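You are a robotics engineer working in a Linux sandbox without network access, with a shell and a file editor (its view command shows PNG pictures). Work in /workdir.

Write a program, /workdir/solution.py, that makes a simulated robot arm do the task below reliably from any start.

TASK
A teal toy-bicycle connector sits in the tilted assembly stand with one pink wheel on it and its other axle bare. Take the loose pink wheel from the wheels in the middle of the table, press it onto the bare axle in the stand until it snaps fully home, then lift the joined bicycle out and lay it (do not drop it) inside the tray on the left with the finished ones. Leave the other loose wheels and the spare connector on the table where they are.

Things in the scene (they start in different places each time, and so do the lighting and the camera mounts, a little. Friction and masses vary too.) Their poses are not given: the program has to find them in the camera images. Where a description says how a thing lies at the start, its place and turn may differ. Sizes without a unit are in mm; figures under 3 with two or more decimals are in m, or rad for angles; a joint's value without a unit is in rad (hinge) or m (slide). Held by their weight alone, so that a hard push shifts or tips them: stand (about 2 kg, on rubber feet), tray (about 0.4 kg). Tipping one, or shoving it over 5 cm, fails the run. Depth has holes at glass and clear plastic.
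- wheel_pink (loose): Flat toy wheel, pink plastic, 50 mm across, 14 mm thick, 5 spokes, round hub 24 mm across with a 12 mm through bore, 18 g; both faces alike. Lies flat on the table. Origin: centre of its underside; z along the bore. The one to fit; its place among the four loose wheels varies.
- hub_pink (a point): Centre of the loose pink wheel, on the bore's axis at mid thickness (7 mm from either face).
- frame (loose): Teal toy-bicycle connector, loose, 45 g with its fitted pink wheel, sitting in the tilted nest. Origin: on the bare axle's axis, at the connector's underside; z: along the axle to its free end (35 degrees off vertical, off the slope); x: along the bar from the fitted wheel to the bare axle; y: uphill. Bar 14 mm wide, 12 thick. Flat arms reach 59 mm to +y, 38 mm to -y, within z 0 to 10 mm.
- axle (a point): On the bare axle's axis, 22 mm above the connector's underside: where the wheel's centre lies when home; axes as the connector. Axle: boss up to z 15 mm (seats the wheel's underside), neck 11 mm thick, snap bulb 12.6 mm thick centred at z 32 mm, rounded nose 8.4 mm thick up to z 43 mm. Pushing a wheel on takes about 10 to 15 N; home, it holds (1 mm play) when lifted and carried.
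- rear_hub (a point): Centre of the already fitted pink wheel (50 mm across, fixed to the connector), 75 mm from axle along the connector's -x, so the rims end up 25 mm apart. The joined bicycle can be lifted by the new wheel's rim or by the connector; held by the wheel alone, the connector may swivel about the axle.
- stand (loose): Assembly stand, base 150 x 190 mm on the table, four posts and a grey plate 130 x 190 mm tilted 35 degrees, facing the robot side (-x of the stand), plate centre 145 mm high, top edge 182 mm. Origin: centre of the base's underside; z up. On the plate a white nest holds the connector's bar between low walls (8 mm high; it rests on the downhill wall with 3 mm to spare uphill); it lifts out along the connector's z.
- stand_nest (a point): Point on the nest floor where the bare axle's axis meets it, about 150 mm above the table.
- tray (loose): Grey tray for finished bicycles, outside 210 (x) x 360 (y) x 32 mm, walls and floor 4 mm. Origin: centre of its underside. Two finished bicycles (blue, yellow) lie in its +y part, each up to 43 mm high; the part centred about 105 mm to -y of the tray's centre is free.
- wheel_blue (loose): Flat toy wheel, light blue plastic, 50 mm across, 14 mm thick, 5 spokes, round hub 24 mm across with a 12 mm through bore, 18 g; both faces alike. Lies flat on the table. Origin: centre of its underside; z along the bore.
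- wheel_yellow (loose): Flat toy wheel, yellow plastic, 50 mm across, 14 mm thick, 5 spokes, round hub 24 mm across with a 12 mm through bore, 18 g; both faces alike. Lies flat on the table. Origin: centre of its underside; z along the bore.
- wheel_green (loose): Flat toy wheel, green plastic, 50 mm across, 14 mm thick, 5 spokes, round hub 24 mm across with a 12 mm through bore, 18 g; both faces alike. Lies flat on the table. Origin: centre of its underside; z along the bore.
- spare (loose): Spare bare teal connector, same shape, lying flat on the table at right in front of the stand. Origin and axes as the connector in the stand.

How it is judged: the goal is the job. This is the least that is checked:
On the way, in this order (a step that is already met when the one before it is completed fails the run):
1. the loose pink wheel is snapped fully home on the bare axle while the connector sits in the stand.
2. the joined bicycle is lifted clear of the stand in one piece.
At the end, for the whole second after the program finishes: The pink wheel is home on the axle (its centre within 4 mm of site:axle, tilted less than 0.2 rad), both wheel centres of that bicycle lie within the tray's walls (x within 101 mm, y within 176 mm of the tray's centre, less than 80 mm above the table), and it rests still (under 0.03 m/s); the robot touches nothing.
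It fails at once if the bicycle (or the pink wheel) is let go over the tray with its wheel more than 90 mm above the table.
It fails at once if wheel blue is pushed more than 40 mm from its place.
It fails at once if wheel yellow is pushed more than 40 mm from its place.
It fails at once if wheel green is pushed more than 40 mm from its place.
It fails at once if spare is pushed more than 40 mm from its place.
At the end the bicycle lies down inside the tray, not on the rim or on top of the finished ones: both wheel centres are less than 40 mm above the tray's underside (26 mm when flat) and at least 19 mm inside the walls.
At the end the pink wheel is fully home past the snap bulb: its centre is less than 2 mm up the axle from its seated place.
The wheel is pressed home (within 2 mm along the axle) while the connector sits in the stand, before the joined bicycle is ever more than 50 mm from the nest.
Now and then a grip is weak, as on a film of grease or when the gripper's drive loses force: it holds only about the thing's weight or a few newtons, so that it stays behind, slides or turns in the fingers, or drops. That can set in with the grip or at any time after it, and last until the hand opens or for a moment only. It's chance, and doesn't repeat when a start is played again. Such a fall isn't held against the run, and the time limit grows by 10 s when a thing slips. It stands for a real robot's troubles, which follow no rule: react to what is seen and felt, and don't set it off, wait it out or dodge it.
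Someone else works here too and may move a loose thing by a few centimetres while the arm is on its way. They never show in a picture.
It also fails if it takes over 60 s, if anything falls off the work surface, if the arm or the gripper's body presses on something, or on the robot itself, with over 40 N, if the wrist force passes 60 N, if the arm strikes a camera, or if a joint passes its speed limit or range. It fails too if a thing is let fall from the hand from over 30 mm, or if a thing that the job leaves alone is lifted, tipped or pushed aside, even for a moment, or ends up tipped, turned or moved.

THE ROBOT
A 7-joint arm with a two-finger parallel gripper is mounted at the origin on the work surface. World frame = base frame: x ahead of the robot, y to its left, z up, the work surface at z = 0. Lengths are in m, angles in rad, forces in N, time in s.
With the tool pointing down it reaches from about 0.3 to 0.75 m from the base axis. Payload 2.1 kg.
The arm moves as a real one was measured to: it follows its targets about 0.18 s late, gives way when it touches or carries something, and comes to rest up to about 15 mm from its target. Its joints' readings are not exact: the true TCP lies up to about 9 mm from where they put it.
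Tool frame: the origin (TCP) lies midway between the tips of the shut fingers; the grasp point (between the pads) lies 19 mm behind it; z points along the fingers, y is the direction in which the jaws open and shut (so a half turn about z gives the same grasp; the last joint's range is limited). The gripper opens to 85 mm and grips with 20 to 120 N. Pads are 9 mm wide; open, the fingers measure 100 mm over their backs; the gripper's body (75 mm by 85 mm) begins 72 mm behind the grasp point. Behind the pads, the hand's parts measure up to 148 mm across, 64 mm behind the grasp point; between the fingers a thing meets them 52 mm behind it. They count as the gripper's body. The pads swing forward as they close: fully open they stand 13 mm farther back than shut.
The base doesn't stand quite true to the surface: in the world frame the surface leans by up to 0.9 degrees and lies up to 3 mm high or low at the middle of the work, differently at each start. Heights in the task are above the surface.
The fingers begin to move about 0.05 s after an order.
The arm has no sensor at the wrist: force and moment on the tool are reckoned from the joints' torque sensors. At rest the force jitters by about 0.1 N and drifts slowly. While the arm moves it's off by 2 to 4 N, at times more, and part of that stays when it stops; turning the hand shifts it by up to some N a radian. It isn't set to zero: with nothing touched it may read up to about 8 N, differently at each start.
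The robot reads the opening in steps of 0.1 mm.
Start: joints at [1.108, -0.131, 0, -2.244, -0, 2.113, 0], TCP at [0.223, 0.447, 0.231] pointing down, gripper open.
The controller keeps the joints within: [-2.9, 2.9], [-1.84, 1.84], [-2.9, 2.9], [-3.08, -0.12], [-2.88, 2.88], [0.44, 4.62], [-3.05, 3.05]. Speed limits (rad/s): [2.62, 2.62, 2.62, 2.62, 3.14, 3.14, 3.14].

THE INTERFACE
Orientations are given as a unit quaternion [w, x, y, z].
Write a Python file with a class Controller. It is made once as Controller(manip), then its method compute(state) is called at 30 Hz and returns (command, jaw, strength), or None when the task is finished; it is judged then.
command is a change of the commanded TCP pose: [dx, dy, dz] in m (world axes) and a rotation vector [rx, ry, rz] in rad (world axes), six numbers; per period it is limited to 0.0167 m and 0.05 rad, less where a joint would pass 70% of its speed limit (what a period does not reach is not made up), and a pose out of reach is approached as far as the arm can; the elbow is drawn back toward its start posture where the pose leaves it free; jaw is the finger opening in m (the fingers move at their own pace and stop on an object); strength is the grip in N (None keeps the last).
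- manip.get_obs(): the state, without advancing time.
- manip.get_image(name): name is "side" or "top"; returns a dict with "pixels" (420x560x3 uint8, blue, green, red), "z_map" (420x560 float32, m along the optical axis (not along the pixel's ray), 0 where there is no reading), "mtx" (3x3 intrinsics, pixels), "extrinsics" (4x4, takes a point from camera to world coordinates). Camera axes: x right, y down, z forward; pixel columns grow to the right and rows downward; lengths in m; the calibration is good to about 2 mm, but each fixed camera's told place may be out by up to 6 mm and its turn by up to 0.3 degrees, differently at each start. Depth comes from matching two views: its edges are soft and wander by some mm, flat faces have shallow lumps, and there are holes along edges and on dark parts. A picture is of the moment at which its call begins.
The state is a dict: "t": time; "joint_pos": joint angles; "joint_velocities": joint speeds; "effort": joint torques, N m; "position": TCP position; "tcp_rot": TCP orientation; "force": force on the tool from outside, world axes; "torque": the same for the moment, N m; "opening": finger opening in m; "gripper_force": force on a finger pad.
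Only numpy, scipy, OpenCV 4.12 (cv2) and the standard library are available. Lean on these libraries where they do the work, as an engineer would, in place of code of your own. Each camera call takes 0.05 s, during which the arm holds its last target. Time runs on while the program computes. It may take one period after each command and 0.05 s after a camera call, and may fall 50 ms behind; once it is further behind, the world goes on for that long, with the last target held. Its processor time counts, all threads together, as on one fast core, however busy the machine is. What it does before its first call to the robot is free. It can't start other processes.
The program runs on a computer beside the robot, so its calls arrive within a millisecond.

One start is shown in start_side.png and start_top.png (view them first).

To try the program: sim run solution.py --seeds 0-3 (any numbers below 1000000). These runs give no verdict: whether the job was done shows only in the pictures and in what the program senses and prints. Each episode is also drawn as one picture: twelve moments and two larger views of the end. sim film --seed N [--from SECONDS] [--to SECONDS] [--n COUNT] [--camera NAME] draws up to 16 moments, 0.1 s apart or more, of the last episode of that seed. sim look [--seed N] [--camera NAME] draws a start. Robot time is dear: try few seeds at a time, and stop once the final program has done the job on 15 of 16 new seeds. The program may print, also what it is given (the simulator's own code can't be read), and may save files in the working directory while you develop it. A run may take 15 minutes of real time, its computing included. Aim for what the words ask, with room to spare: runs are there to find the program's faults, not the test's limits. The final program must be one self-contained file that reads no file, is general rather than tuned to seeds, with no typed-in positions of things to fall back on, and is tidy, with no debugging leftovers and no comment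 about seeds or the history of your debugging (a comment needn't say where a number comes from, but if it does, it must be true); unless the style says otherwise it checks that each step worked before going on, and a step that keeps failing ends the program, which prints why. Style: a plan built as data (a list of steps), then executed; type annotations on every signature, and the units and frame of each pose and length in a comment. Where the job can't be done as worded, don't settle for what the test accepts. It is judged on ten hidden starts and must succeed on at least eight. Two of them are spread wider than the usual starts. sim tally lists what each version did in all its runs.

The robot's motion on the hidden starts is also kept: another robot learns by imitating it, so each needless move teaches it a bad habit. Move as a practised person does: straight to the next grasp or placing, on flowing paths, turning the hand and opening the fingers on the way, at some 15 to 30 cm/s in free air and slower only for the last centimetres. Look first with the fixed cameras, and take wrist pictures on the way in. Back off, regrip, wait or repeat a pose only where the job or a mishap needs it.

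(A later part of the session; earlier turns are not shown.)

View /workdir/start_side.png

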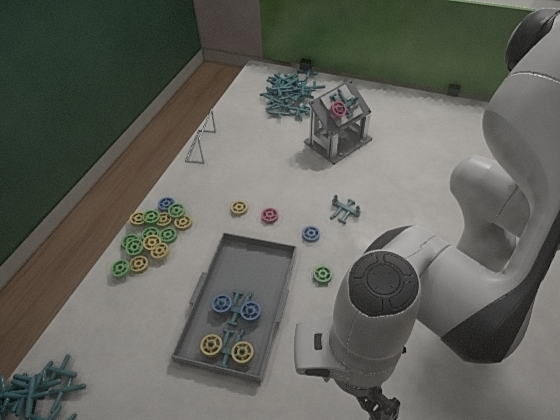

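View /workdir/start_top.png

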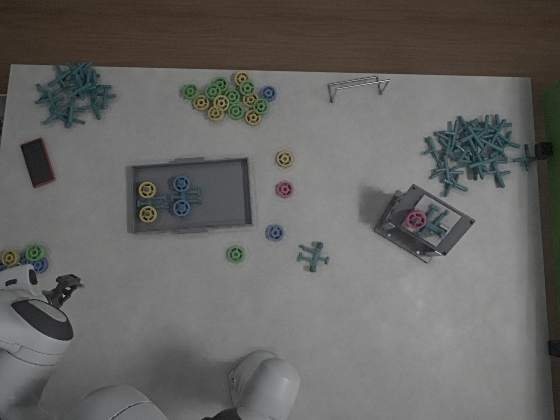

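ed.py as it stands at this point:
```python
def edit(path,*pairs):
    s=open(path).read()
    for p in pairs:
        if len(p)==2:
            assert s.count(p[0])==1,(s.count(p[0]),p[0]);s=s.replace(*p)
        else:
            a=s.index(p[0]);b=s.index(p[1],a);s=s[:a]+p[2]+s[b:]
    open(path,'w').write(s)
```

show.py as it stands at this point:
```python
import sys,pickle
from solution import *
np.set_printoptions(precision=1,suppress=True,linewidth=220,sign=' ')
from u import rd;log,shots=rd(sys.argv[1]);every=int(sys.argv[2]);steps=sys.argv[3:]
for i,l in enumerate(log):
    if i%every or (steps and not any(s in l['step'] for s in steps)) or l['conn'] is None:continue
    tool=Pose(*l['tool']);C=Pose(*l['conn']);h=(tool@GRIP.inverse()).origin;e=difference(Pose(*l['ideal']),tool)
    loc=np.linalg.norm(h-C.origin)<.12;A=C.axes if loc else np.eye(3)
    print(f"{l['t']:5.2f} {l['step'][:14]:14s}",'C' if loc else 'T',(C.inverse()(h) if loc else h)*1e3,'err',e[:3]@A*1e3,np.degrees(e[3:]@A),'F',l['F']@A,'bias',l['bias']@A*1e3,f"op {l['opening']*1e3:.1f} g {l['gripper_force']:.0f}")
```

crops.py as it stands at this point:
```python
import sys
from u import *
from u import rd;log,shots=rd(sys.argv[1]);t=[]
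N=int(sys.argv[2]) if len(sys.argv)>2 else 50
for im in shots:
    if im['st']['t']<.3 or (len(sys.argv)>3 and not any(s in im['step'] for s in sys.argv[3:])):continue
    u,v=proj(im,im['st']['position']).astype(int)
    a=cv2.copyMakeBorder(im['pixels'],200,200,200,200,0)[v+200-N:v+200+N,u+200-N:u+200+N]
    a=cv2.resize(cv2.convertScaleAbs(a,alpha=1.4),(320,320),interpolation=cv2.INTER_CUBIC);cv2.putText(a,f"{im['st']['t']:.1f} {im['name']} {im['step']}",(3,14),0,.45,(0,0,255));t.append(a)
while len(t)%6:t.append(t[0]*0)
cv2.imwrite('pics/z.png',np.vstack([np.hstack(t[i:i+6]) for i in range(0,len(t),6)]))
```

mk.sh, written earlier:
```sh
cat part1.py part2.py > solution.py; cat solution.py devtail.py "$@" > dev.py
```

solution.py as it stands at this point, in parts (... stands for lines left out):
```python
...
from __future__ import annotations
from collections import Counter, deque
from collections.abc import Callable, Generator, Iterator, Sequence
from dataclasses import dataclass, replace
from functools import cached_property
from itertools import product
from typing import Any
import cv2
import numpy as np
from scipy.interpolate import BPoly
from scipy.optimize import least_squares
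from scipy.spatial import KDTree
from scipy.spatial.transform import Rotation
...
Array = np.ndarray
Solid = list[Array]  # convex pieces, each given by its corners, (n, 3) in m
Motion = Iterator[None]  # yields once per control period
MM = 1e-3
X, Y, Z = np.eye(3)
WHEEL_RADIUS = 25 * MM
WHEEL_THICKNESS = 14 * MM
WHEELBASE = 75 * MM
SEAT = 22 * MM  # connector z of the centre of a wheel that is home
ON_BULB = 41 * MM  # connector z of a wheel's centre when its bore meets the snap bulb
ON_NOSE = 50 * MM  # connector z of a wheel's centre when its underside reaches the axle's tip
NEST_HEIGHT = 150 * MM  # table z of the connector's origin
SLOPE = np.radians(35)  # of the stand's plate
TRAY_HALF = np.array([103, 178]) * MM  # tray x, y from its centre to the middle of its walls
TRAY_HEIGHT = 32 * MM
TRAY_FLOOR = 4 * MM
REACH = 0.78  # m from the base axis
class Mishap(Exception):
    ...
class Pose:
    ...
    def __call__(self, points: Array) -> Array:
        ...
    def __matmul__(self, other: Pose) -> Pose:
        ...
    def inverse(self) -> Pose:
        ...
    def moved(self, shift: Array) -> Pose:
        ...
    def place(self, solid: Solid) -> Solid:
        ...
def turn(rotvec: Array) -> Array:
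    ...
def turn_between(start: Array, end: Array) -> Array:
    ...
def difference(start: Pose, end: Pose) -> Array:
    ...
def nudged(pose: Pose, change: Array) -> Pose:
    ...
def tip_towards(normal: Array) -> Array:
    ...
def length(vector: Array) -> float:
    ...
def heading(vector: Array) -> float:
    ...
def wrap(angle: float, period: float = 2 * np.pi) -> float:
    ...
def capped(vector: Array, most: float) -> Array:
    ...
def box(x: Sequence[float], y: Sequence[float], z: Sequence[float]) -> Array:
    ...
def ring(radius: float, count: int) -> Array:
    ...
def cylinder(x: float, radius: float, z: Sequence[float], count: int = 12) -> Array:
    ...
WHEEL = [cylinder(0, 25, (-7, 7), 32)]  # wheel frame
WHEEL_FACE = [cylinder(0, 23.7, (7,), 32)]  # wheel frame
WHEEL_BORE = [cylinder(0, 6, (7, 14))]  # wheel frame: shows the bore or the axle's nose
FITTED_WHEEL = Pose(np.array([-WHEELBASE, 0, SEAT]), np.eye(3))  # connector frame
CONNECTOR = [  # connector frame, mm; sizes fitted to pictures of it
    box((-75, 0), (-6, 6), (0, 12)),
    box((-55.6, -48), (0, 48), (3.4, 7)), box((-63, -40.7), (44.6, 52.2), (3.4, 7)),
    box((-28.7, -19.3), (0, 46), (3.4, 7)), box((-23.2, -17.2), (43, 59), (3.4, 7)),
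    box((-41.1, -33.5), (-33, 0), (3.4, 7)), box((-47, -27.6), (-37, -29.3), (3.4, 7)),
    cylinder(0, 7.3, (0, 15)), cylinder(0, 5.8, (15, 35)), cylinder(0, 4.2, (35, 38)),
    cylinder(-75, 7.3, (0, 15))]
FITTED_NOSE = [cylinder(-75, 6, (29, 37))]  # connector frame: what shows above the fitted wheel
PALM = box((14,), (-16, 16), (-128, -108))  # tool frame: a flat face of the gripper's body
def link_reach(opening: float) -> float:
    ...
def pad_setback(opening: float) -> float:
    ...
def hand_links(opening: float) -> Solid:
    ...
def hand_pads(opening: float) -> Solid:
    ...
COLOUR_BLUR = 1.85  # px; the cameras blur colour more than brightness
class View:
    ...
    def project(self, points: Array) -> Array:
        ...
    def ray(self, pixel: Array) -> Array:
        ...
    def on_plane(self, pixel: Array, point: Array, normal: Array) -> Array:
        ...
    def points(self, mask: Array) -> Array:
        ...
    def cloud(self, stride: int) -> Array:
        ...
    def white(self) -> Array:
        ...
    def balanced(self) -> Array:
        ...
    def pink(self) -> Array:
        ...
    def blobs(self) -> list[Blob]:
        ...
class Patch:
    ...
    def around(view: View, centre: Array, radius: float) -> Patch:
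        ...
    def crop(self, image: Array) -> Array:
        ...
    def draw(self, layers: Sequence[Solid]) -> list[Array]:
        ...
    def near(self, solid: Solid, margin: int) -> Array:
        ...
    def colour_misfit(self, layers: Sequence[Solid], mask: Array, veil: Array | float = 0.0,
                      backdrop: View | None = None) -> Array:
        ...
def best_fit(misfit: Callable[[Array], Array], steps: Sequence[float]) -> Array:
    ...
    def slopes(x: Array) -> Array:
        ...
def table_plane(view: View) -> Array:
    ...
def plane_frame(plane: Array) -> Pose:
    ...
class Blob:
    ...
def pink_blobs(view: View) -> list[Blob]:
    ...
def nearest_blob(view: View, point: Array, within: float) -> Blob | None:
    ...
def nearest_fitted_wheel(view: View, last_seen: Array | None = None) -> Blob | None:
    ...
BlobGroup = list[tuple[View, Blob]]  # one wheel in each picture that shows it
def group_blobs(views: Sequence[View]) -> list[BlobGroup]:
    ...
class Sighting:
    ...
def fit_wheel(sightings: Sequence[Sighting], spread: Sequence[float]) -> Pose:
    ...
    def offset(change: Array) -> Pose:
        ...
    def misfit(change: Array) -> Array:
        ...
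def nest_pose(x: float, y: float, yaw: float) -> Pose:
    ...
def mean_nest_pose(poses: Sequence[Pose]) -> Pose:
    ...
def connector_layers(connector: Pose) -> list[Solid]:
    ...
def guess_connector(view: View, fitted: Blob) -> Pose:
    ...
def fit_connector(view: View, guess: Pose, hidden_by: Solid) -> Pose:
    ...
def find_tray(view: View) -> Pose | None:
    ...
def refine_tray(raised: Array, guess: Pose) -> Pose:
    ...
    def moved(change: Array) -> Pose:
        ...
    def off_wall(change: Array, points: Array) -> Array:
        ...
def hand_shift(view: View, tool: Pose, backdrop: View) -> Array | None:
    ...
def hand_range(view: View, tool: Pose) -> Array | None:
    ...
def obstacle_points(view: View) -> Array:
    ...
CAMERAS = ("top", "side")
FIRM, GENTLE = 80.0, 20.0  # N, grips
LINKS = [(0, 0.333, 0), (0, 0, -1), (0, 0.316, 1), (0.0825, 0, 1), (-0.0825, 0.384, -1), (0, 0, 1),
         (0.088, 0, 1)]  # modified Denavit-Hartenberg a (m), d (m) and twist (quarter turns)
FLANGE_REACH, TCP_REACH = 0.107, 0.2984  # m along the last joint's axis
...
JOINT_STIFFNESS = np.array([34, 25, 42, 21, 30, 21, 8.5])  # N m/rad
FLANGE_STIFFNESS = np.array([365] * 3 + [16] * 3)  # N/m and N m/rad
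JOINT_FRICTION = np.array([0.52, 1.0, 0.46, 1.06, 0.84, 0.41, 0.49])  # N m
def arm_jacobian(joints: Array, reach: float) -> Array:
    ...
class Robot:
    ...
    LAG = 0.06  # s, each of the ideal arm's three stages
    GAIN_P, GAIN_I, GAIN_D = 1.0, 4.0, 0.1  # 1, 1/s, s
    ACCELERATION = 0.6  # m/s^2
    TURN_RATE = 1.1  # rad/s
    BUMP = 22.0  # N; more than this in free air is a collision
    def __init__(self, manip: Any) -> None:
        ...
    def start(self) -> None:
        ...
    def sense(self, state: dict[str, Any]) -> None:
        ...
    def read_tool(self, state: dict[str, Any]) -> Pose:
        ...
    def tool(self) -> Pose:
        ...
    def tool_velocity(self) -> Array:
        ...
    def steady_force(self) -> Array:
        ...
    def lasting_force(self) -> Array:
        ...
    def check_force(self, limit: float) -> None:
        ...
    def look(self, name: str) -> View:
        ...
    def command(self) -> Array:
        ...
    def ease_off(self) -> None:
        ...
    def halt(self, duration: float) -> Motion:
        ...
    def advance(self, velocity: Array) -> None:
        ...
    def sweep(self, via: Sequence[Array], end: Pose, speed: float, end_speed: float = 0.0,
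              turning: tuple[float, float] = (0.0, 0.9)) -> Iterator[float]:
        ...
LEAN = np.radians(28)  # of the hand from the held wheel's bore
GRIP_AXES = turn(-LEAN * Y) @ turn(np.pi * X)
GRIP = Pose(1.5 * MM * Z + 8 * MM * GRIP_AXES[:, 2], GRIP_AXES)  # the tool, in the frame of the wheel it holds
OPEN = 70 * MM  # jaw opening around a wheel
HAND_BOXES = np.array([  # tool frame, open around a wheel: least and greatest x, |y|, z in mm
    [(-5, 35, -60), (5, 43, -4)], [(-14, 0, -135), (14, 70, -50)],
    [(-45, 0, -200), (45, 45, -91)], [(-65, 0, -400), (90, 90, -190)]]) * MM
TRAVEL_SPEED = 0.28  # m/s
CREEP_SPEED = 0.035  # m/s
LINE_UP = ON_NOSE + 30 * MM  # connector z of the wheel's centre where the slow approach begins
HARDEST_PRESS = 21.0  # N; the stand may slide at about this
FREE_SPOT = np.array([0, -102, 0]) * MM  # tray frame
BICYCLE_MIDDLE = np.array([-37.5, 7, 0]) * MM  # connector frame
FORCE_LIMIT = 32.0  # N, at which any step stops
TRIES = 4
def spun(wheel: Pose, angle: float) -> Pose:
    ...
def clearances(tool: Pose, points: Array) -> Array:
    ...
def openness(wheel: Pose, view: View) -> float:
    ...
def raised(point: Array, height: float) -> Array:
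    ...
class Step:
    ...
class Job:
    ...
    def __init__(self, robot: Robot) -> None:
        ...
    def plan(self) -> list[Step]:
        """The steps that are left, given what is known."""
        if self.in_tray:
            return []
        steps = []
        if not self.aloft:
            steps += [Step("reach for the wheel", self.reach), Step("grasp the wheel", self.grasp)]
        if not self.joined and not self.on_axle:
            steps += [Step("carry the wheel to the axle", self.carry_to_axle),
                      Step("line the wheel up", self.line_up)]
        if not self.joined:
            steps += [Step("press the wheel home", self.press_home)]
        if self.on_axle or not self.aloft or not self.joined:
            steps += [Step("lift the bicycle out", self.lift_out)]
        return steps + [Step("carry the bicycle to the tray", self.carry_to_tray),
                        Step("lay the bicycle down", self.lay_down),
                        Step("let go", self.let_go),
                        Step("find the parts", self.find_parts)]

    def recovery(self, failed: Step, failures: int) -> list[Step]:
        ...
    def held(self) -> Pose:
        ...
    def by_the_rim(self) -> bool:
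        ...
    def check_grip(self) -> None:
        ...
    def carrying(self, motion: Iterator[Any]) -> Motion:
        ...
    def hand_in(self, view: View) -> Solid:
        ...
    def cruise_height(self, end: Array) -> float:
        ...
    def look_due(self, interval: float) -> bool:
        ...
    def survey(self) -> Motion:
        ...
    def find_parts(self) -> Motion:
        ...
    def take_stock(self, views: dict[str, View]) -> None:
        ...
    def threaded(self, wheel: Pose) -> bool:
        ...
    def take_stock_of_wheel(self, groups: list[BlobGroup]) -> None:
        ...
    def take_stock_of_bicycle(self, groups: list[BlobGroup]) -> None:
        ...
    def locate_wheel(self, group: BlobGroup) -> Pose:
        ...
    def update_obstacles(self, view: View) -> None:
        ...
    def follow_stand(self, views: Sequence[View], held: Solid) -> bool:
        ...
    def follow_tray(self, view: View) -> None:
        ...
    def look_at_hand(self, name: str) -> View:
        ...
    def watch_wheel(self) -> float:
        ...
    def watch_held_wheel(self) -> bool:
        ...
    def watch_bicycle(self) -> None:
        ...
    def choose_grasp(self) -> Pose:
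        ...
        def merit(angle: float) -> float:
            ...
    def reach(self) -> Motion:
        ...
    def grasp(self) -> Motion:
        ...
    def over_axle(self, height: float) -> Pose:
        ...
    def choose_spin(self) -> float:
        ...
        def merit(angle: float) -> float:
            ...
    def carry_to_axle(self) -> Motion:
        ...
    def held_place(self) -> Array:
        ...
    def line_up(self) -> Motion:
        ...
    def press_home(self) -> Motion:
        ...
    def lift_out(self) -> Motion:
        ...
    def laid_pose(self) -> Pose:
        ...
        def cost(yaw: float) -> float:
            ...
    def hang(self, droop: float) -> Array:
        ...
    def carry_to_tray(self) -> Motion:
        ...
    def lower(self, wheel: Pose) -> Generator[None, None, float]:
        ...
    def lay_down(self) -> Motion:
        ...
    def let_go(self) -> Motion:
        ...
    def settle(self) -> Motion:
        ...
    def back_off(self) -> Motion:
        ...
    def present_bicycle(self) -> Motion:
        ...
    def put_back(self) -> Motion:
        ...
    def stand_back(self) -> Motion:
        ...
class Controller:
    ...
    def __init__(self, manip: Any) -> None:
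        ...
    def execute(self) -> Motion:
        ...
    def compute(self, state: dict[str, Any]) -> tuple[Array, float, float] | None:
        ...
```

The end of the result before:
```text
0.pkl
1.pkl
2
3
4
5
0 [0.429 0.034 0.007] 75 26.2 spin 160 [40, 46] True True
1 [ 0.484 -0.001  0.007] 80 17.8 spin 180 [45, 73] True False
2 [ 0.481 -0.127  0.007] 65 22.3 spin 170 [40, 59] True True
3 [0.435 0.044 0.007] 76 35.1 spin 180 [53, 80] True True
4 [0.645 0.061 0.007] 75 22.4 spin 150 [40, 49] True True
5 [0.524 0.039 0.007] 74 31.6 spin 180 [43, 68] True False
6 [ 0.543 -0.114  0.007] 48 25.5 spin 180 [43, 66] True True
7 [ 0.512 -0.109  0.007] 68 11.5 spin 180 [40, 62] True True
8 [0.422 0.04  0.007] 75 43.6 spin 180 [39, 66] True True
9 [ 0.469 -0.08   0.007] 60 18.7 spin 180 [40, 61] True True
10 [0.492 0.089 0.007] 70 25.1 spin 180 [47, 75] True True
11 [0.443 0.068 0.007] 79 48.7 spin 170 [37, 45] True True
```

```bash
cd /workdir && export OPENBLAS_NUM_THREADS=1 && python3 - <<'E'
from ed import edit
edit('part2.py',("        if self.on_axle or not self.aloft or not self.joined:\n","        if not (self.joined and self.aloft):\n"))
E
sh mk.sh weak.py; sim run dev.py --seeds 6-8
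```

```text
seed 6: ran (18.78 s, 0.12 s of it while the program computed)
  peaks (forces smoothed over 0.04 s; joint_speed as a share of its limit): {'wrist_N': 11.95, 'joint_speed': 0.65}
  printed:
    log 7
    fault {'step': 'press', 'after': 0.0, 'jaw': 49.5, 'force': 2, 'for': 9}
    inject at 7.4
    9.1 s, could not press the wheel home: the wheel slid in the fingers
    17.5 s, the bicycle lies in the tray.
seed 7: ran (17.47 s, 0.28 s of it while the program computed)
  peaks (forces smoothed over 0.04 s; joint_speed as a share of its limit): {'wrist_N': 16.76, 'joint_speed': 0.65}
  printed:
    log 8
    fault {'step': 'lift', 'after': 0.0, 'jaw': 54, 'for': 0.6}
    inject at 7.8
    8.6 s, could not lift the bicycle out: it slipped from the fingers
    16.2 s, the bicycle lies in the tray.
seed 8: ran (22.33 s, 0.2 s of it while the program computed)
  peaks (forces smoothed over 0.04 s; joint_speed as a share of its limit): {'wrist_N': 12.05, 'joint_speed': 0.63}; upsets: ['wheel_pink was moved 16 mm at 2.5 s']
  printed:
    log 6
    fault {'step': 'carry the wheel', 'after': 0.0, 'jaw': 54, 'for': 0.6}
    inject at 4.3
    5.1 s, could not carry the wheel to the axle: it slipped from the fingers
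    8.6 s, could not carry the wheel to the axle: it slipped from the fingers
    21.0 s, the bicycle lies in the tray.
seed 6 drawn, picture: /workdir/pics/film_24_6.png
seed 7 drawn, picture: /workdir/pics/film_24_7.png
seed 8 drawn, picture: /workdir/pics/film_24_8.png
3 run
```

View /workdir/pics/film_24_6.png

View /workdir/pics/film_24_8.png

```bash
cd /workdir && export OPENBLAS_NUM_THREADS=1 && python3 show.py 6 3 | awk '$1>3.6 && $1<13' | cut -c1-175; python3 crops.py 6 50
```

View /workdir/pics/z.png

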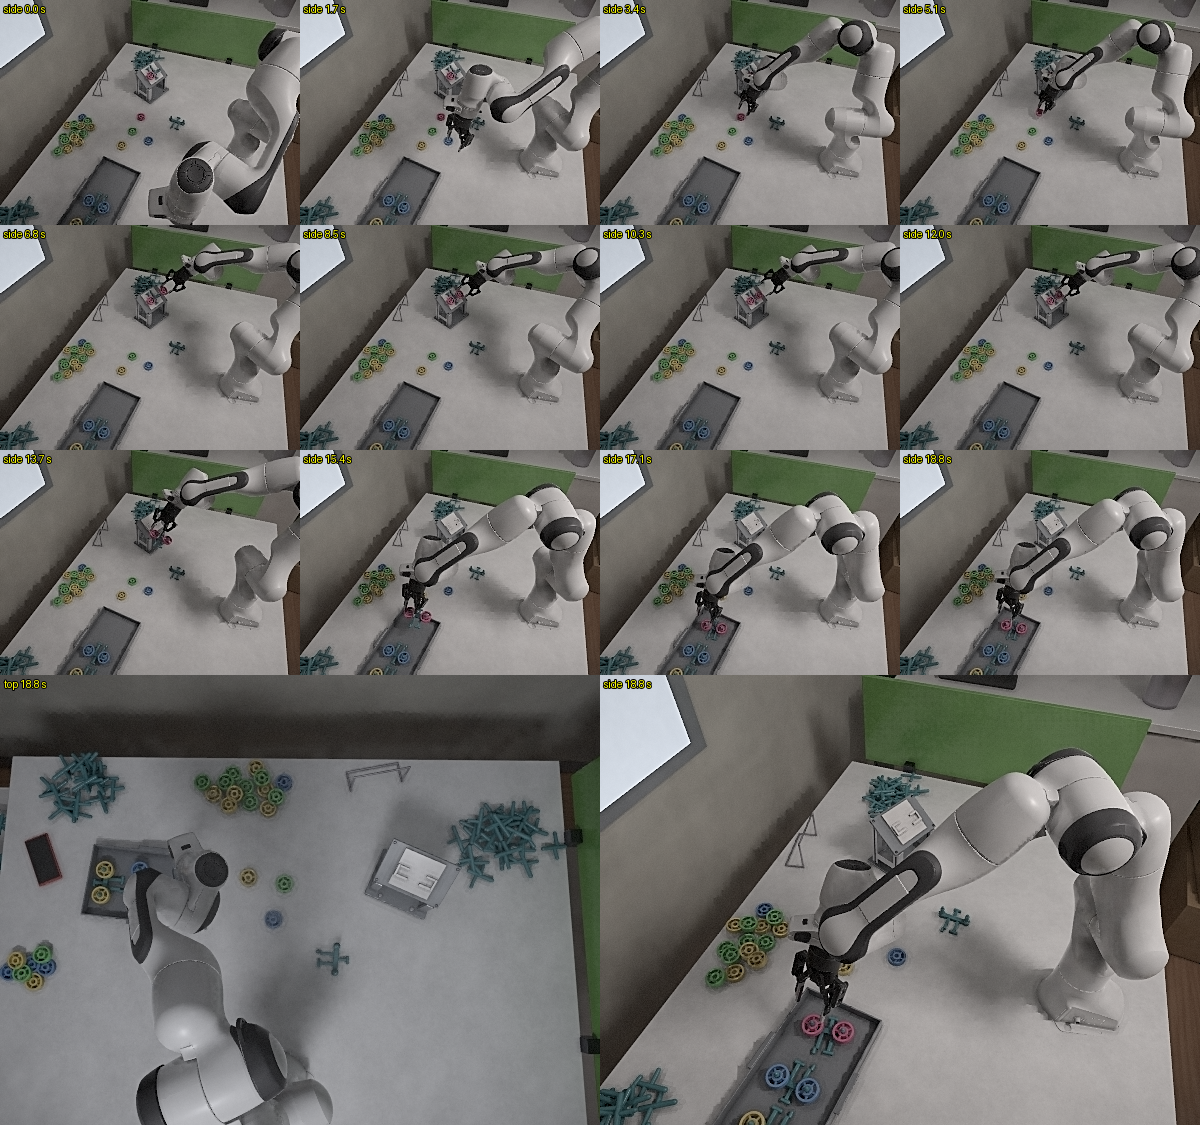

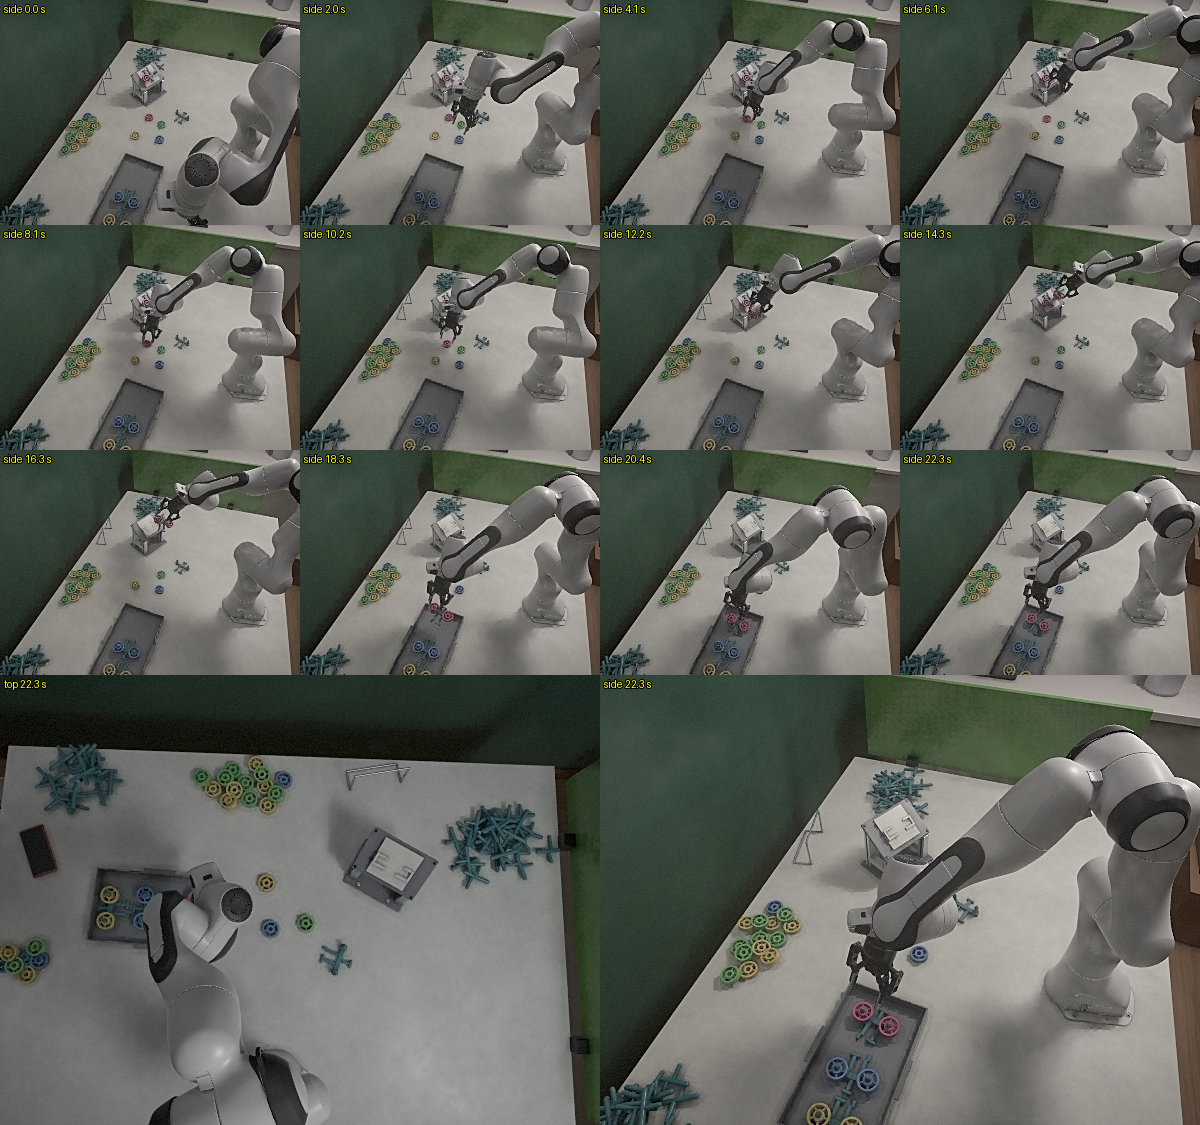

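```text
 3.64 grasp the whee T [515.7 -89.9  25.9] err [-3.   5.8  3.3] [ 0.2 -0.1  0.4] F [-0.2  0.4  0. ] bias [ 0.6 -1.8  2.6] op 70.0 g 0
 3.79 grasp the whee T [516.8 -93.6  16.3] err [-1.8  2.8  1.6] [-0.1  0.   0.3] F [ 1.   0.7  0.2] bias [ 0.8 -2.3  2.1] op 70.0 g 0
 3.89 grasp the whee T [517.  -93.   12.2] err [-1.3  3.7  0.4] [ 0.2  0.   0.3] F [ 0.2  1.1  0.2] bias [ 0.8 -2.3  2.1] op 70.0 g 0
 3.99 grasp the whee T [517.3 -94.7   9.5] err [-0.8  2.1  0. ] [ 0.1 -0.   0.1] F [ 0.7  0.3  0.5] bias [ 0.8 -2.3  2.1] op 70.0 g 0
 4.09 grasp the whee T [517.1 -95.8   7.6] err [-0.9  1.1 -0.3] [ 0.   0.   0.1] F [-0.1  0.3  0. ] bias [ 0.8 -2.3  2.1] op 68.5 g 0
 4.19 grasp the whee T [517.4 -95.4   6.8] err [-0.6  1.5 -0.5] [ 0.1  0.1  0.1] F [ 0.2  0.6 -0.1] bias [ 0.8 -2.3  2.1] op 54.1 g 0
 4.29 grasp the whee T [519.4 -96.5   8.1] err [ 1.4  0.3  1. ] [-0.1 -0.1 -0. ] F [ 0.9  0.3 -0.2] bias [ 0.8 -2.3  2.1] op 46.4 g 82
 4.39 carry the whee T [519.2 -96.3   7.7] err [ 1.2  0.6  0.5] [-0.2 -0.1  0. ] F [ 0.6  0.5  0.3] bias [ 0.8 -2.3  2.1] op 48.0 g 50
 4.49 carry the whee T [518.8 -96.4   7.2] err [ 0.8  0.5 -1.8] [-0.1 -0.   0. ] F [ 0.6  0.7 -0.7] bias [ 0.8 -2.3  2.1] op 54.0 g 0
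 4.59 carry the whee T [519.1 -96.1  10.4] err [ 1.1  1.  -4.2] [ 0.1  0.  -0. ] F [-0.5  0.6 -1. ] bias [ 0.8 -2.3  2.1] op 54.0 g 0
 4.69 carry the whee T [521.1 -94.8  20.6] err [ 3.3  2.9 -5. ] [ 0.6 -0.2 -0.1] F [ 0.2  1.1 -0.6] bias [ 0.8 -2.3  2.1] op 54.0 g 0
 4.79 carry the whee T [523.2 -96.2  37.3] err [ 5.7  3.1 -4.9] [ 0.9 -0.3 -0. ] F [-0.3  1.2 -1.5] bias [ 0.8 -2.3  2.1] op 54.0 g 0
 4.89 carry the whee T [ 525.2 -100.4   61.4] err [ 8.5  2.5 -2.8] [ 1.  -0.4  0.1] F [ 0.9 -0.1 -1.1] bias [ 0.8 -2.3  2.1] op 54.0 g 0
 4.99 carry the whee T [ 526.4 -108.1   90.2] err [ 10.9   0.9   1.1] [ 0.8 -0.3 -0.1] F [-0.3  1.  -0.2] bias [ 0.8 -2.3  2.1] op 54.0 g 0
 5.09 carry the whee T [ 524.5 -118.5  117.9] err [10.8 -0.7  3.3] [ 0.4  0.  -0.3] F [ 0.7 -0.2  1.5] bias [ 0.8 -2.3  2.1] op 43.1 g 0
 5.19 carry the whee T [ 519.2 -130.7  140.6] err [ 7.6 -1.3  1.5] [ 0.   0.5 -0.3] F [ 0.5  1.2  0.8] bias [ 0.8 -2.3  2.1] op 28.1 g 0
 5.29 carry the whee T [ 512.4 -143.6  157.4] err [ 2.8 -3.2 -1. ] [-0.3  0.4 -0.6] F [-0.3 -0.   0.3] bias [ 0.8 -2.3  2.1] op 13.1 g 0
 5.39 carry the whee T [ 506.8 -153.6  166.4] err [-1.8 -6.7 -2.7] [-0.5  0.6 -0.8] F [-1.6 -1.7  0.3] bias [ 0.8 -2.3  2.1] op 0.4 g 0
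 5.49 let things set T [ 505.5 -155.3  170.8] err [-2.6 -5.7 -2.5] [-0.3  0.5 -0.5] F [-0.3 -0.7  0.5] bias [ 0.8 -2.3  2.1] op 0.0 g 0
 5.59 let things set T [ 507.  -152.3  173.9] err [-1.  -1.8 -0.7] [-0.2  0.3 -0.2] F [ 0.1  0.6 -0.5] bias [ 0.8 -2.3  2.1] op 6.0 g 0
 5.69 let things set T [ 507.6 -149.6  175. ] err [-0.3  1.2  0. ] [-0.   0.1  0. ] F [ 0.3  0.2 -0.6] bias [ 0.8 -2.3  2.1] op 20.9 g 0
 5.79 let things set T [ 507.6 -149.7  175.1] err [-0.3  1.1  0. ] [ 0.2  0.   0.1] F [ 0.2 -0.4 -0.7] bias [ 0.8 -2.3  2.1] op 35.9 g 0
 5.89 let things set T [ 507.6 -150.2  175.6] err [-0.3  0.7  0.4] [ 0.2 -0.1  0.1] F [-0.2 -0.7 -0.5] bias [ 0.8 -2.3  2.1] op 50.9 g 0
 5.99 find the parts T [ 507.8 -149.7  175.7] err [-0.1  1.2  0.6] [ 0.2 -0.1  0.1] F [-0.3 -0.8 -0. ] bias [ 0.8 -2.3  2.1] op 65.9 g 0
 6.19 reach for the  T [ 507.4 -150.   174.7] err [-0.8 -0.6 -0.2] [ 0.  0.  0.] F [-0.1 -1.7 -0.4] bias [ 0.8 -2.3  2.1] op 70.0 g 0
 6.29 reach for the  T [ 508.  -145.3  174.8] err [-1.5 -3.2  1.7] [ 0.3 -0.1 -0.4] F [-0.7 -2.1  1. ] bias [ 0.8 -2.3  2.1] op 70.0 g 0
 6.39 reach for the  T [ 509.4 -131.6  170.9] err [-2.1  0.1  3.4] [ 0.5 -0.4 -0.5] F [-0.2 -0.3  2.5] bias [ 0.8 -2.3  2.1] op 70.0 g 0
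 6.54 reach for the  T [ 509.3 -113.   149.2] err [-5.6  3.5  1.1] [ 0.  -0.5 -0.9] F [-0.1 -1.2 -0.6] bias [ 1.  -3.9  2.3] op 70.0 g 0
 6.64 reach for the  T [ 510.1 -106.1  135.6] err [-6.5  2.1  6.7] [-0.6 -1.  -2. ] F [-1.  -0.7  0.3] bias [ 1.  -3.9  2.3] op 70.0 g 0
 6.79 reach for the  T [ 512.8 -100.7  115.3] err [-5.9 -1.9 19.8] [-1.9 -1.8 -2.3] F [ 1.4 -1.1 -0.4] bias [ 1.  -2.2  2.4] op 70.0 g 0
 6.89 reach for the  T [ 516.5 -100.7  104.5] err [-2.9 -3.6 25.7] [-2.1 -1.8 -2. ] F [ 2.8  0.2  2.1] bias [ 1.  -2.2  2.4] op 70.0 g 0
 6.99 reach for the  T [ 519.7 -103.7   85.8] err [-1.  -7.5 23.5] [-2.1 -1.5 -1.3] F [ 2.4 -0.8  1.7] bias [ 1.8 -2.2  2.6] op 70.0 g 0
 7.14 grasp the whee T [517.1 -99.2  53. ] err [-3.4 -3.4  9.6] [-0.4 -0.7 -0.8] F [ 0.4 -0.5 -0.2] bias [ 1.8 -2.2  2.6] op 70.0 g 0
 7.24 grasp the whee T [516.7 -95.9  37.6] err [-3.  -0.4  2.4] [ 0.3 -0.7 -0.4] F [ 1.  -1.3 -1. ] bias [ 1.8 -2.2  2.6] op 70.0 g 0
 7.39 grasp the whee T [517.4 -94.1  26.2] err [-1.2  1.9  0.4] [ 0.4 -0.4 -0.1] F [ 0.2 -2.3  0.2] bias [ 1.9 -2.5  2.6] op 70.0 g 0
 7.49 grasp the whee T [517.9 -95.   22.6] err [-0.4  1.1  2. ] [ 0.1 -0.3 -0. ] F [ 0.5 -1.3  2.3] bias [ 1.9 -2.5  2.6] op 70.0 g 0
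 7.59 grasp the whee T [517.7 -97.1  17.6] err [-0.5 -0.9  1.7] [-0.2 -0.2  0. ] F [ 0.8 -1.   2.1] bias [ 1.9 -2.5  2.6] op 70.0 g 0
 7.69 grasp the whee T [517.3 -96.6  13. ] err [-0.8 -0.3  0.6] [-0.1 -0.1  0. ] F [ 0.1 -0.5  1.6] bias [ 1.9 -2.5  2.6] op 70.0 g 0
 7.79 grasp the whee T [517.7 -96.    9.8] err [-0.4  0.3 -0. ] [-0.  -0.1  0. ] F [ 0.2 -0.1  1.5] bias [ 1.9 -2.5  2.6] op 70.0 g 0
 7.89 grasp the whee T [518.  -95.9   7.7] err [-0.2  0.5 -0.4] [ 0.1 -0.   0. ] F [ 0.4 -0.8  1.6] bias [ 1.9 -2.5  2.6] op 68.5 g 0
 7.99 grasp the whee T [518.1 -95.6   6.6] err [-0.   0.8 -0.7] [ 0.1  0.   0. ] F [ 0.8 -0.7  2. ] bias [ 1.9 -2.5  2.6] op 54.1 g 0
 8.09 grasp the whee T [519.7 -96.4   7.9] err [ 1.6 -0.1  0.8] [-0.1 -0.2 -0.1] F [ 0.3 -1.9  2.8] bias [ 1.9 -2.5  2.6] op 46.1 g 83
 8.19 carry the whee T [519.3 -96.8   7.3] err [ 1.2 -0.4  0.1] [-0.2 -0.1 -0. ] F [ 0.8 -2.8  5.2] bias [ 1.9 -2.5  2.6] op 46.1 g 84
 8.29 carry the whee T [519.3 -96.6   7.5] err [ 1.1 -0.2 -1.4] [-0.2 -0.  -0.1] F [ 0.3 -1.9  1.2] bias [ 1.9 -2.5  2.6] op 48.6 g 26
 8.39 carry the whee T [518.4 -96.3  10.3] err [ 0.3  0.2 -4.4] [-0.   0.1 -0. ] F [ 0.4 -1.7 -0.5] bias [ 1.9 -2.5  2.6] op 50.0 g 1
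 8.49 carry the whee T [520.4 -94.7  21. ] err [ 2.4  2.4 -4.6] [ 0.5 -0.1 -0.1] F [ 0.2  0.2 -0.2] bias [ 1.9 -2.5  2.6] op 49.7 g 0
 8.59 carry the whee T [522.1 -96.   36.8] err [ 4.5  2.8 -5.4] [ 0.7 -0.2  0. ] F [-0.2 -1.7 -1.1] bias [ 1.9 -2.5  2.6] op 35.2 g 0
 8.69 carry the whee T [ 524.2 -100.5   59.2] err [ 7.2  1.3 -3.8] [ 0.6 -0.4  0.1] F [ 1.7  0.  -0.4] bias [ 1.9 -2.5  2.6] op 11.1 g 0
 8.79 carry the whee T [ 522.9 -107.1   82.1] err [ 6.5 -2.2  2.1] [ 0.2 -0.5 -0. ] F [ 0.3 -0.4  2.2] bias [ 1.9 -2.5  2.6] op 0.0 g 0
 8.89 carry the whee T [ 518.7 -113.4   92.7] err [ 2.6 -7.   4. ] [-0.8 -0.2  0. ] F [ 0.9  1.1  1.4] bias [ 1.9 -2.5  2.6] op 0.0 g 0
 8.99 let things set T [ 515.4 -112.    93.3] err [-0.6 -4.9  1.4] [-0.9  0.2  0.1] F [ 2.2  0.4  1. ] bias [ 1.9 -2.5  2.6] op 0.0 g 0
 9.09 let things set T [ 513.  -108.2   91.7] err [-3.  -0.9 -1.3] [-0.6  0.4  0.3] F [ 1.9  0.1 -0.2] bias [ 1.9 -2.5  2.6] op 10.9 g 0
 9.19 let things set T [ 513.8 -107.6   91.6] err [-2.2 -0.2 -1.7] [-0.4  0.3  0.2] F [ 2.1 -0.9 -0. ] bias [ 1.9 -2.5  2.6] op 25.9 g 0
 9.29 let things set T [ 514.  -107.2   91.4] err [-1.9  0.2 -1.9] [-0.2  0.2  0.1] F [ 1.7 -0.6  0. ] bias [ 1.9 -2.5  2.6] op 40.9 g 0
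 9.39 let things set T [ 514.1 -107.    91.4] err [-1.9  0.4 -1.9] [-0.2  0.2  0.1] F [ 1.6 -0.6  0.1] bias [ 1.9 -2.5  2.6] op 55.9 g 0
 9.65 reach for the  T [ 514.5 -107.1   92.3] err [-1.5  0.3 -1.1] [-0.2  0.1  0.1] F [ 1.   0.1 -0.6] bias [ 1.9 -2.5  2.6] op 70.0 g 0
 9.80 reach for the  T [ 514.9 -105.2   92. ] err [-2.6 -2.5  5.2] [-0.1 -0.1  0.1] F [ 0.7 -0.7  0.9] bias [ 1.9 -1.9  2.9] op 70.0 g 0
 9.90 reach for the  T [ 517.  -102.7   85.1] err [-1.7 -3.2  9.4] [-0.1 -0.4 -0.3] F [ 1.  -0.4  2.4] bias [ 1.9 -1.9  2.9] op 70.0 g 0
10.05 reach for the  T [518.4 -95.9  60.8] err [-1.4  0.7  5.7] [-0.  -0.3  0. ] F [-0.7 -0.4 -0.2] bias [ 1.9 -1.7  3.7] op 70.0 g 0
10.15 grasp the whee T [518.8 -91.7  47.6] err [-1.2  4.2  3.3] [ 0.5 -0.3  0.3] F [-0.6 -0.1  0.5] bias [ 1.9 -1.7  3.7] op 70.0 g 0
10.25 grasp the whee T [519.5 -93.2  36. ] err [ 0.3  2.5  0.3] [ 0.6 -0.3 -0.1] F [ 0.7 -0.9  1.2] bias [ 1.7 -1.9  3.9] op 70.0 g 0
10.40 grasp the whee T [517.4 -92.6  24.7] err [-1.1  3.  -1.4] [ 0.7 -0.  -0.1] F [ 0.3 -1.3  0.2] bias [ 1.7 -1.9  3.9] op 70.0 g 0
10.50 grasp the whee T [518.1 -93.8  20.4] err [-0.2  1.9 -0.2] [ 0.4 -0.1 -0.2] F [ 0.4 -0.9  0.9] bias [ 1.7 -1.9  3.9] op 70.0 g 0
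10.60 grasp the whee T [518.7 -95.3  16. ] err [ 0.4  0.5  0.1] [ 0.1 -0.  -0.1] F [ 0.9 -0.8  1.2] bias [ 1.7 -1.9  3.9] op 70.0 g 0
10.70 grasp the whee T [518.6 -95.   12.2] err [ 0.3  0.7 -0.2] [ 0.2 -0.  -0. ] F [ 0.7 -0.7  1.3] bias [ 1.7 -1.9  3.9] op 70.0 g 0
10.80 grasp the whee T [518.4 -94.9   9.2] err [ 0.1  0.8 -0.6] [ 0.2 -0.  -0. ] F [ 1.1 -0.5  1. ] bias [ 1.7 -1.9  3.9] op 70.0 g 0
10.90 grasp the whee T [518.  -95.    7.3] err [-0.3  0.7 -0.8] [ 0.1  0.  -0. ] F [ 1.6 -1.4  0.6] bias [ 1.7 -1.9  3.9] op 64.0 g 0
11.00 grasp the whee T [519.6 -95.6   7.4] err [ 1.4  0.1  0. ] [ 0.1 -0.2 -0.1] F [ 1.9 -0.8  7.2] bias [ 1.7 -1.9  3.9] op 49.3 g 15
11.10 grasp the whee T [520.6 -96.1   8.2] err [ 2.4 -0.4  1.1] [ 0.  -0.3 -0.1] F [ 2.6 -0.3  2. ] bias [ 1.7 -1.9  3.9] op 45.9 g 83
11.20 carry the whee T [520.6 -96.2   8.2] err [ 2.4 -0.4  1. ] [-0.  -0.2 -0.1] F [ 2.5  0.2  3.1] bias [ 1.7 -1.9  3.9] op 45.9 g 83
11.30 carry the whee T [520.7 -96.1   8.3] err [ 2.4 -0.3 -0.6] [-0.1 -0.3 -0.1] F [ 2.  -0.4  0.9] bias [ 1.7 -1.9  3.9] op 45.9 g 83
11.40 carry the whee T [518.8 -94.9  10.8] err [ 0.5  1.1 -3.8] [ 0.2  0.1  0.1] F [ 1.2 -0.1 -2.3] bias [ 1.7 -1.9  3.9] op 45.9 g 82
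11.50 carry the whee T [520.2 -94.   20.3] err [ 2.   2.5 -5.4] [ 0.5  0.1 -0. ] F [ 0.7 -0.2 -2.6] bias [ 1.7 -1.9  3.9] op 45.9 g 82
11.60 carry the whee T [522.  -95.7  35.9] err [ 4.1  2.5 -6.4] [ 0.6  0.   0.1] F [ 1.5 -0.6 -2.2] bias [ 1.7 -1.9  3.9] op 45.9 g 82
11.70 carry the whee T [524.2 -99.8  58.8] err [ 6.8  2.1 -5.4] [ 0.6  0.1  0.2] F [ 0.9 -0.1 -1.5] bias [ 1.7 -1.9  3.9] op 45.9 g 82
11.80 carry the whee T [ 526.6 -106.6   88. ] err [10.3  1.5 -1.1] [ 0.8  0.   0. ] F [ 1.6 -1.  -0.4] bias [ 1.7 -1.9  3.9] op 45.9 g 82
11.90 carry the whee T [ 525.3 -117.5  117.2] err [10.5 -0.3  2.6] [ 0.7  0.4 -0.1] F [ 1.3  0.1 -0.4] bias [ 1.7 -1.9  3.9] op 45.9 g 82
12.00 carry the whee T [ 522.1 -131.4  142.4] err [ 9.  -2.   3.2] [ 0.5  0.5 -0.1] F [ 0.5 -0.2  0.1] bias [ 1.7 -1.9  3.9] op 45.9 g 82
12.10 carry the whee T [ 517.2 -147.   163.2] err [ 6.1 -2.6  1. ] [ 0.5  0.8 -0.1] F [-0.7 -0.2 -0.8] bias [ 1.7 -1.9  3.9] op 45.9 g 82
12.20 carry the whee T [ 511.8 -165.4  180.7] err [ 2.9 -3.  -2.3] [ 0.4  1.  -0.2] F [ 1.3  0.8  0.9] bias [ 1.7 -1.9  3.9] op 45.9 g 82
12.30 carry the whee T [ 506.5 -186.6  194.6] err [-0.5 -3.8 -6.5] [ 0.2  1.3 -0.4] F [ 0.1  0.5  0.6] bias [ 1.7 -1.9  3.9] op 45.9 g 82
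12.40 carry the whee T [ 502.8 -207.3  207.4] err [-2.6 -1.9 -8.5] [ 0.5  1.4 -0.5] F [ 0.4 -0.5 -0.3] bias [ 1.7 -1.9  3.9] op 45.9 g 82
12.50 carry the whee T [ 500.4 -229.3  219.2] err [-4.1 -0.7 -7.4] [ 0.6  1.  -0.5] F [ 0.1 -0.1 -0.3] bias [ 1.7 -1.9  3.9] op 45.9 g 82
12.60 carry the whee T [ 498.4 -249.5  228.4] err [-6.2  1.1 -4.7] [ 0.8  0.5 -0.5] F [-0.3 -0.3 -0.3] bias [ 1.7 -1.9  3.9] op 45.9 g 82
12.70 carry the whee T [ 498.4 -268.3  233.8] err [-7.5  2.3 -1.8] [ 0.8  0.  -0.4] F [ 0.7 -0.2 -0.4] bias [ 1.7 -1.9  3.9] op 45.9 g 82
12.80 carry the whee C [-17.3 -15.8 114.4] err [ 3.1 -6.1  4.6] [ 0.   0.2 -0.8] F [ 0.3  0.2 -0.3] bias [ 1.   4.2  1.9] op 45.9 g 82
12.90 carry the whee C [ -6.5 -10.5 105.7] err [ 3.8 -5.7  4.3] [-0.   0.2 -0.6] F [-0.4 -0.3 -0.1] bias [ 1.   4.2  1.9] op 45.9 g 82
```

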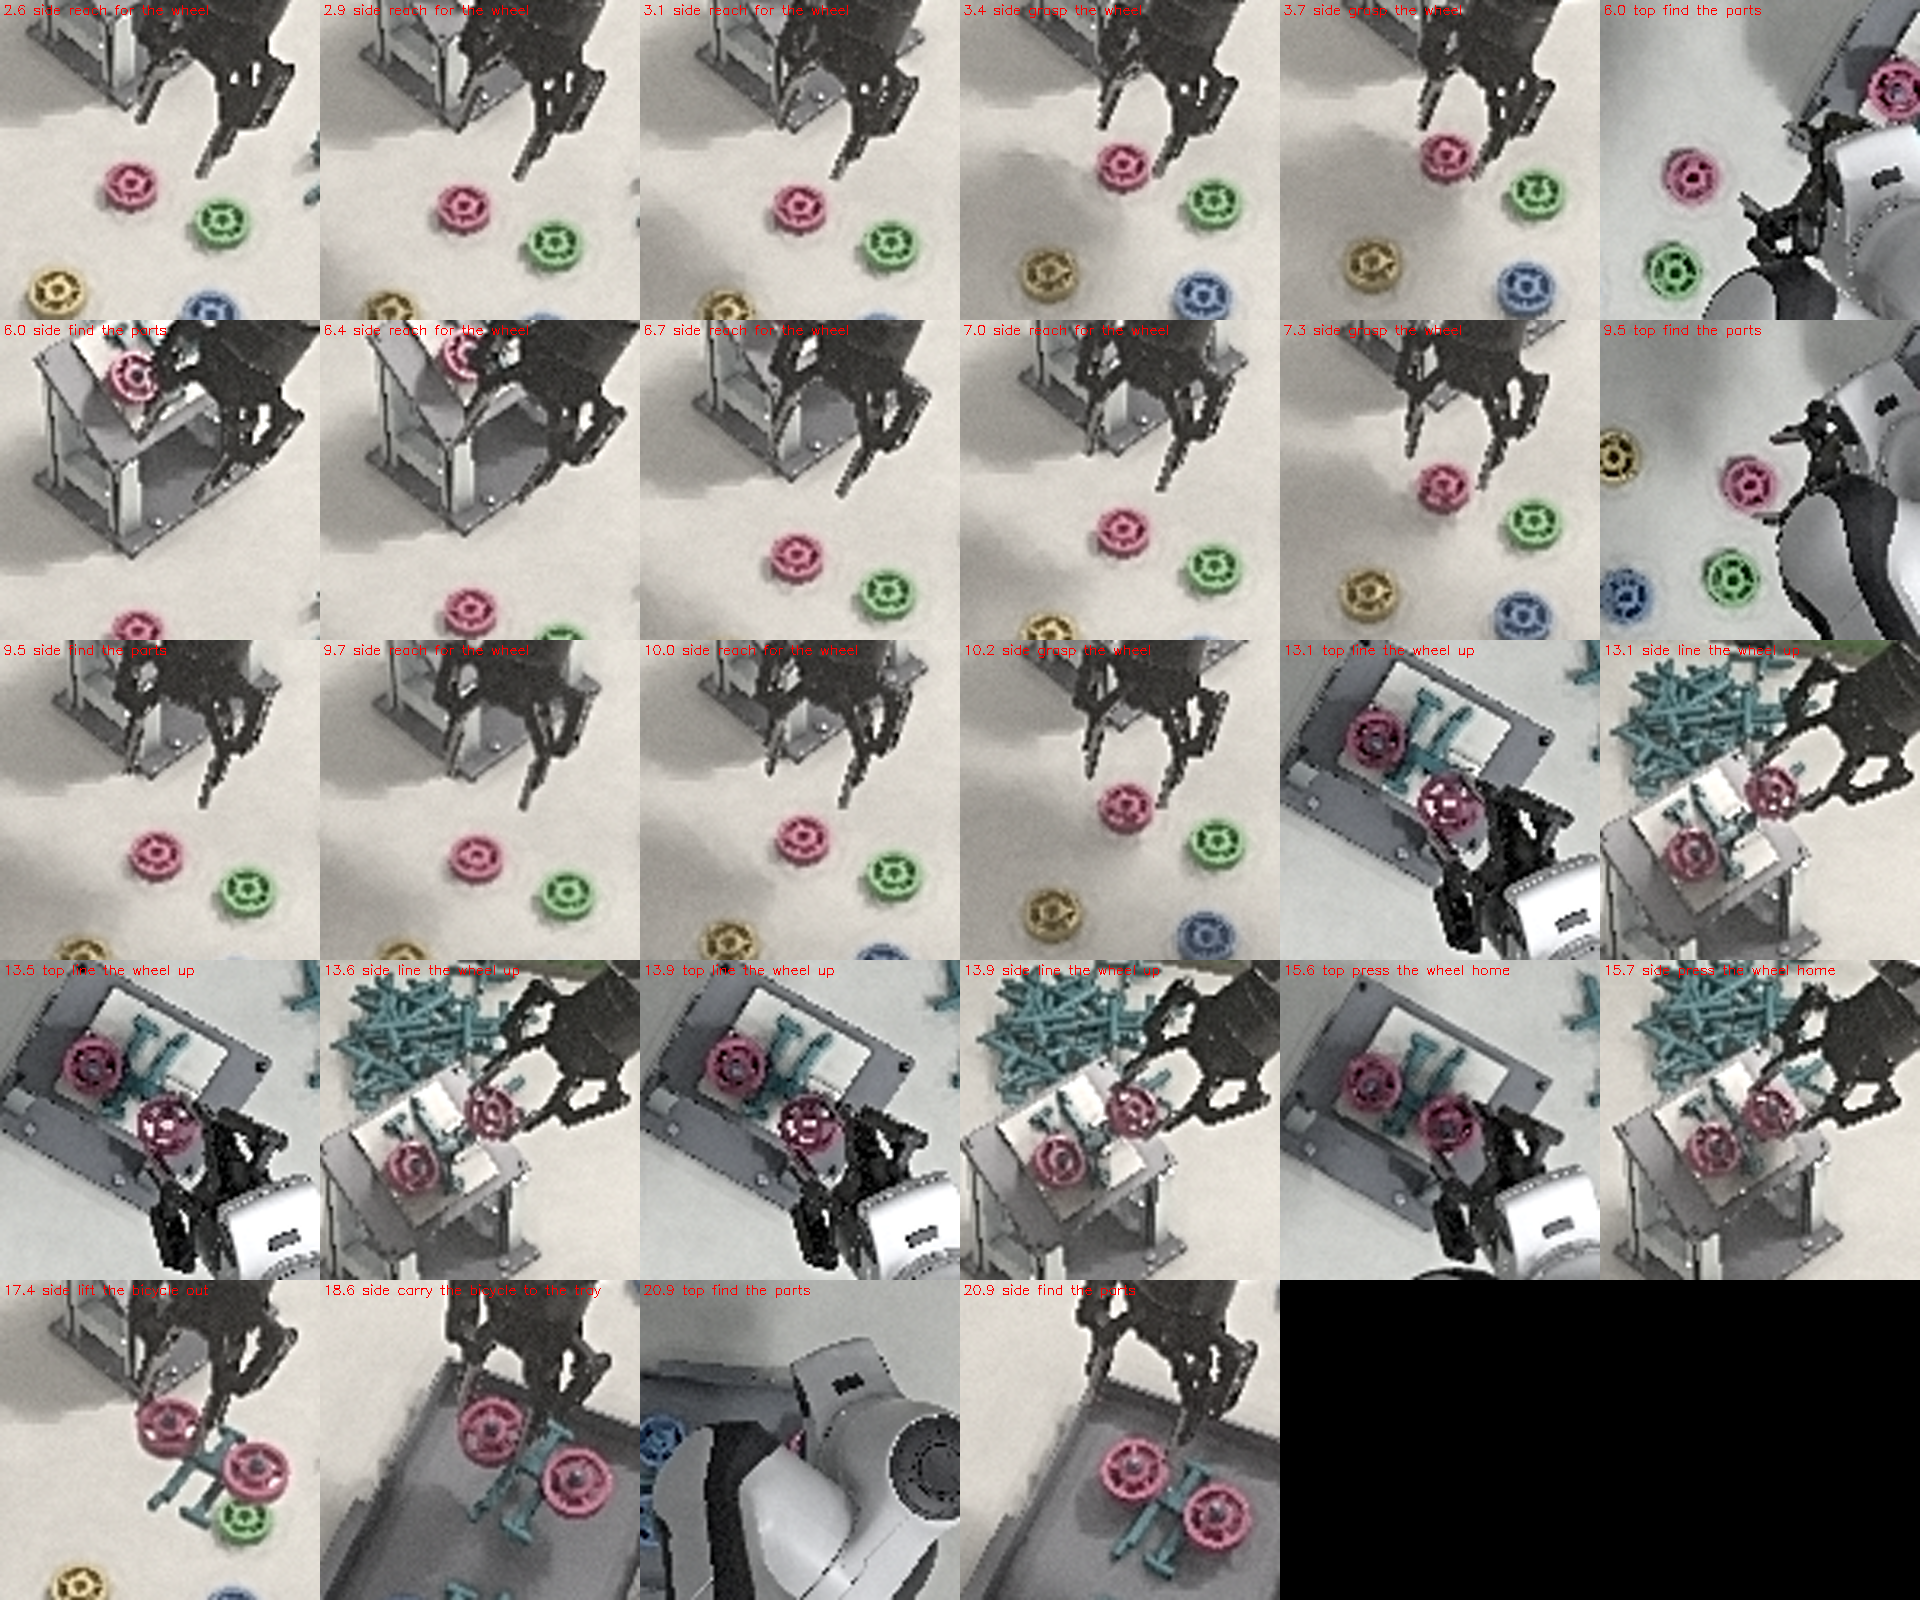

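```bash
cd /workdir && export OPENBLAS_NUM_THREADS=1 && cat > faults.json <<'E'
{"first":9,"list":[{"step":"carry the wheel","after":0.7,"jaw":52,"for":0.35},{"step":"lift","after":1.0,"jaw":49.8,"force":0.8,"for":0.8},{"step":"lift","after":1.4,"jaw":53,"for":0.4}]}
E
sim run dev.py --seeds 9-11
```

```text
seed 9: ran (19.11 s, 0.17 s of it while the program computed)
  peaks (forces smoothed over 0.04 s; joint_speed as a share of its limit): {'wrist_N': 12.35, 'joint_speed': 0.65}; upsets: ['wheel_pink was moved 22 mm at 2.4 s']
  printed:
    log 11
    fault {'step': 'lift', 'after': 1.4, 'jaw': 53, 'for': 0.4}
    inject at 9.5
    10.1 s, could not carry the bicycle to the tray: it slipped from the fingers
    17.8 s, the bicycle lies in the tray.
seed 10: ran (16.27 s, 0.13 s of it while the program computed)
  peaks (forces smoothed over 0.04 s; joint_speed as a share of its limit): {'wrist_N': 11.51, 'joint_speed': 0.67}
  printed:
    log 10
    fault {'step': 'lift', 'after': 1.0, 'jaw': 49.8, 'force': 0.8, 'for': 0.8}
    inject at 10.5
    15.0 s, the bicycle lies in the tray.
seed 11: ran (19.22 s, 0.19 s of it while the program computed)
  peaks (forces smoothed over 0.04 s; joint_speed as a share of its limit): {'wrist_N': 19.14, 'joint_speed': 0.67}
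  printed:
    log 9
    fault {'step': 'carry the wheel', 'after': 0.7, 'jaw': 52, 'for': 0.35}
    4.2 s, could not carry the wheel to the axle: it slipped from the fingers
    inject at 4.4
    5.2 s, could not put the wheel back: it slipped from the fingers
    17.9 s, the bicycle lies in the tray.
seed 9 drawn, picture: /workdir/pics/film_27_9.png
seed 10 drawn, picture: /workdir/pics/film_27_10.png
seed 11 drawn, picture: /workdir/pics/film_27_11.png
3 run
```

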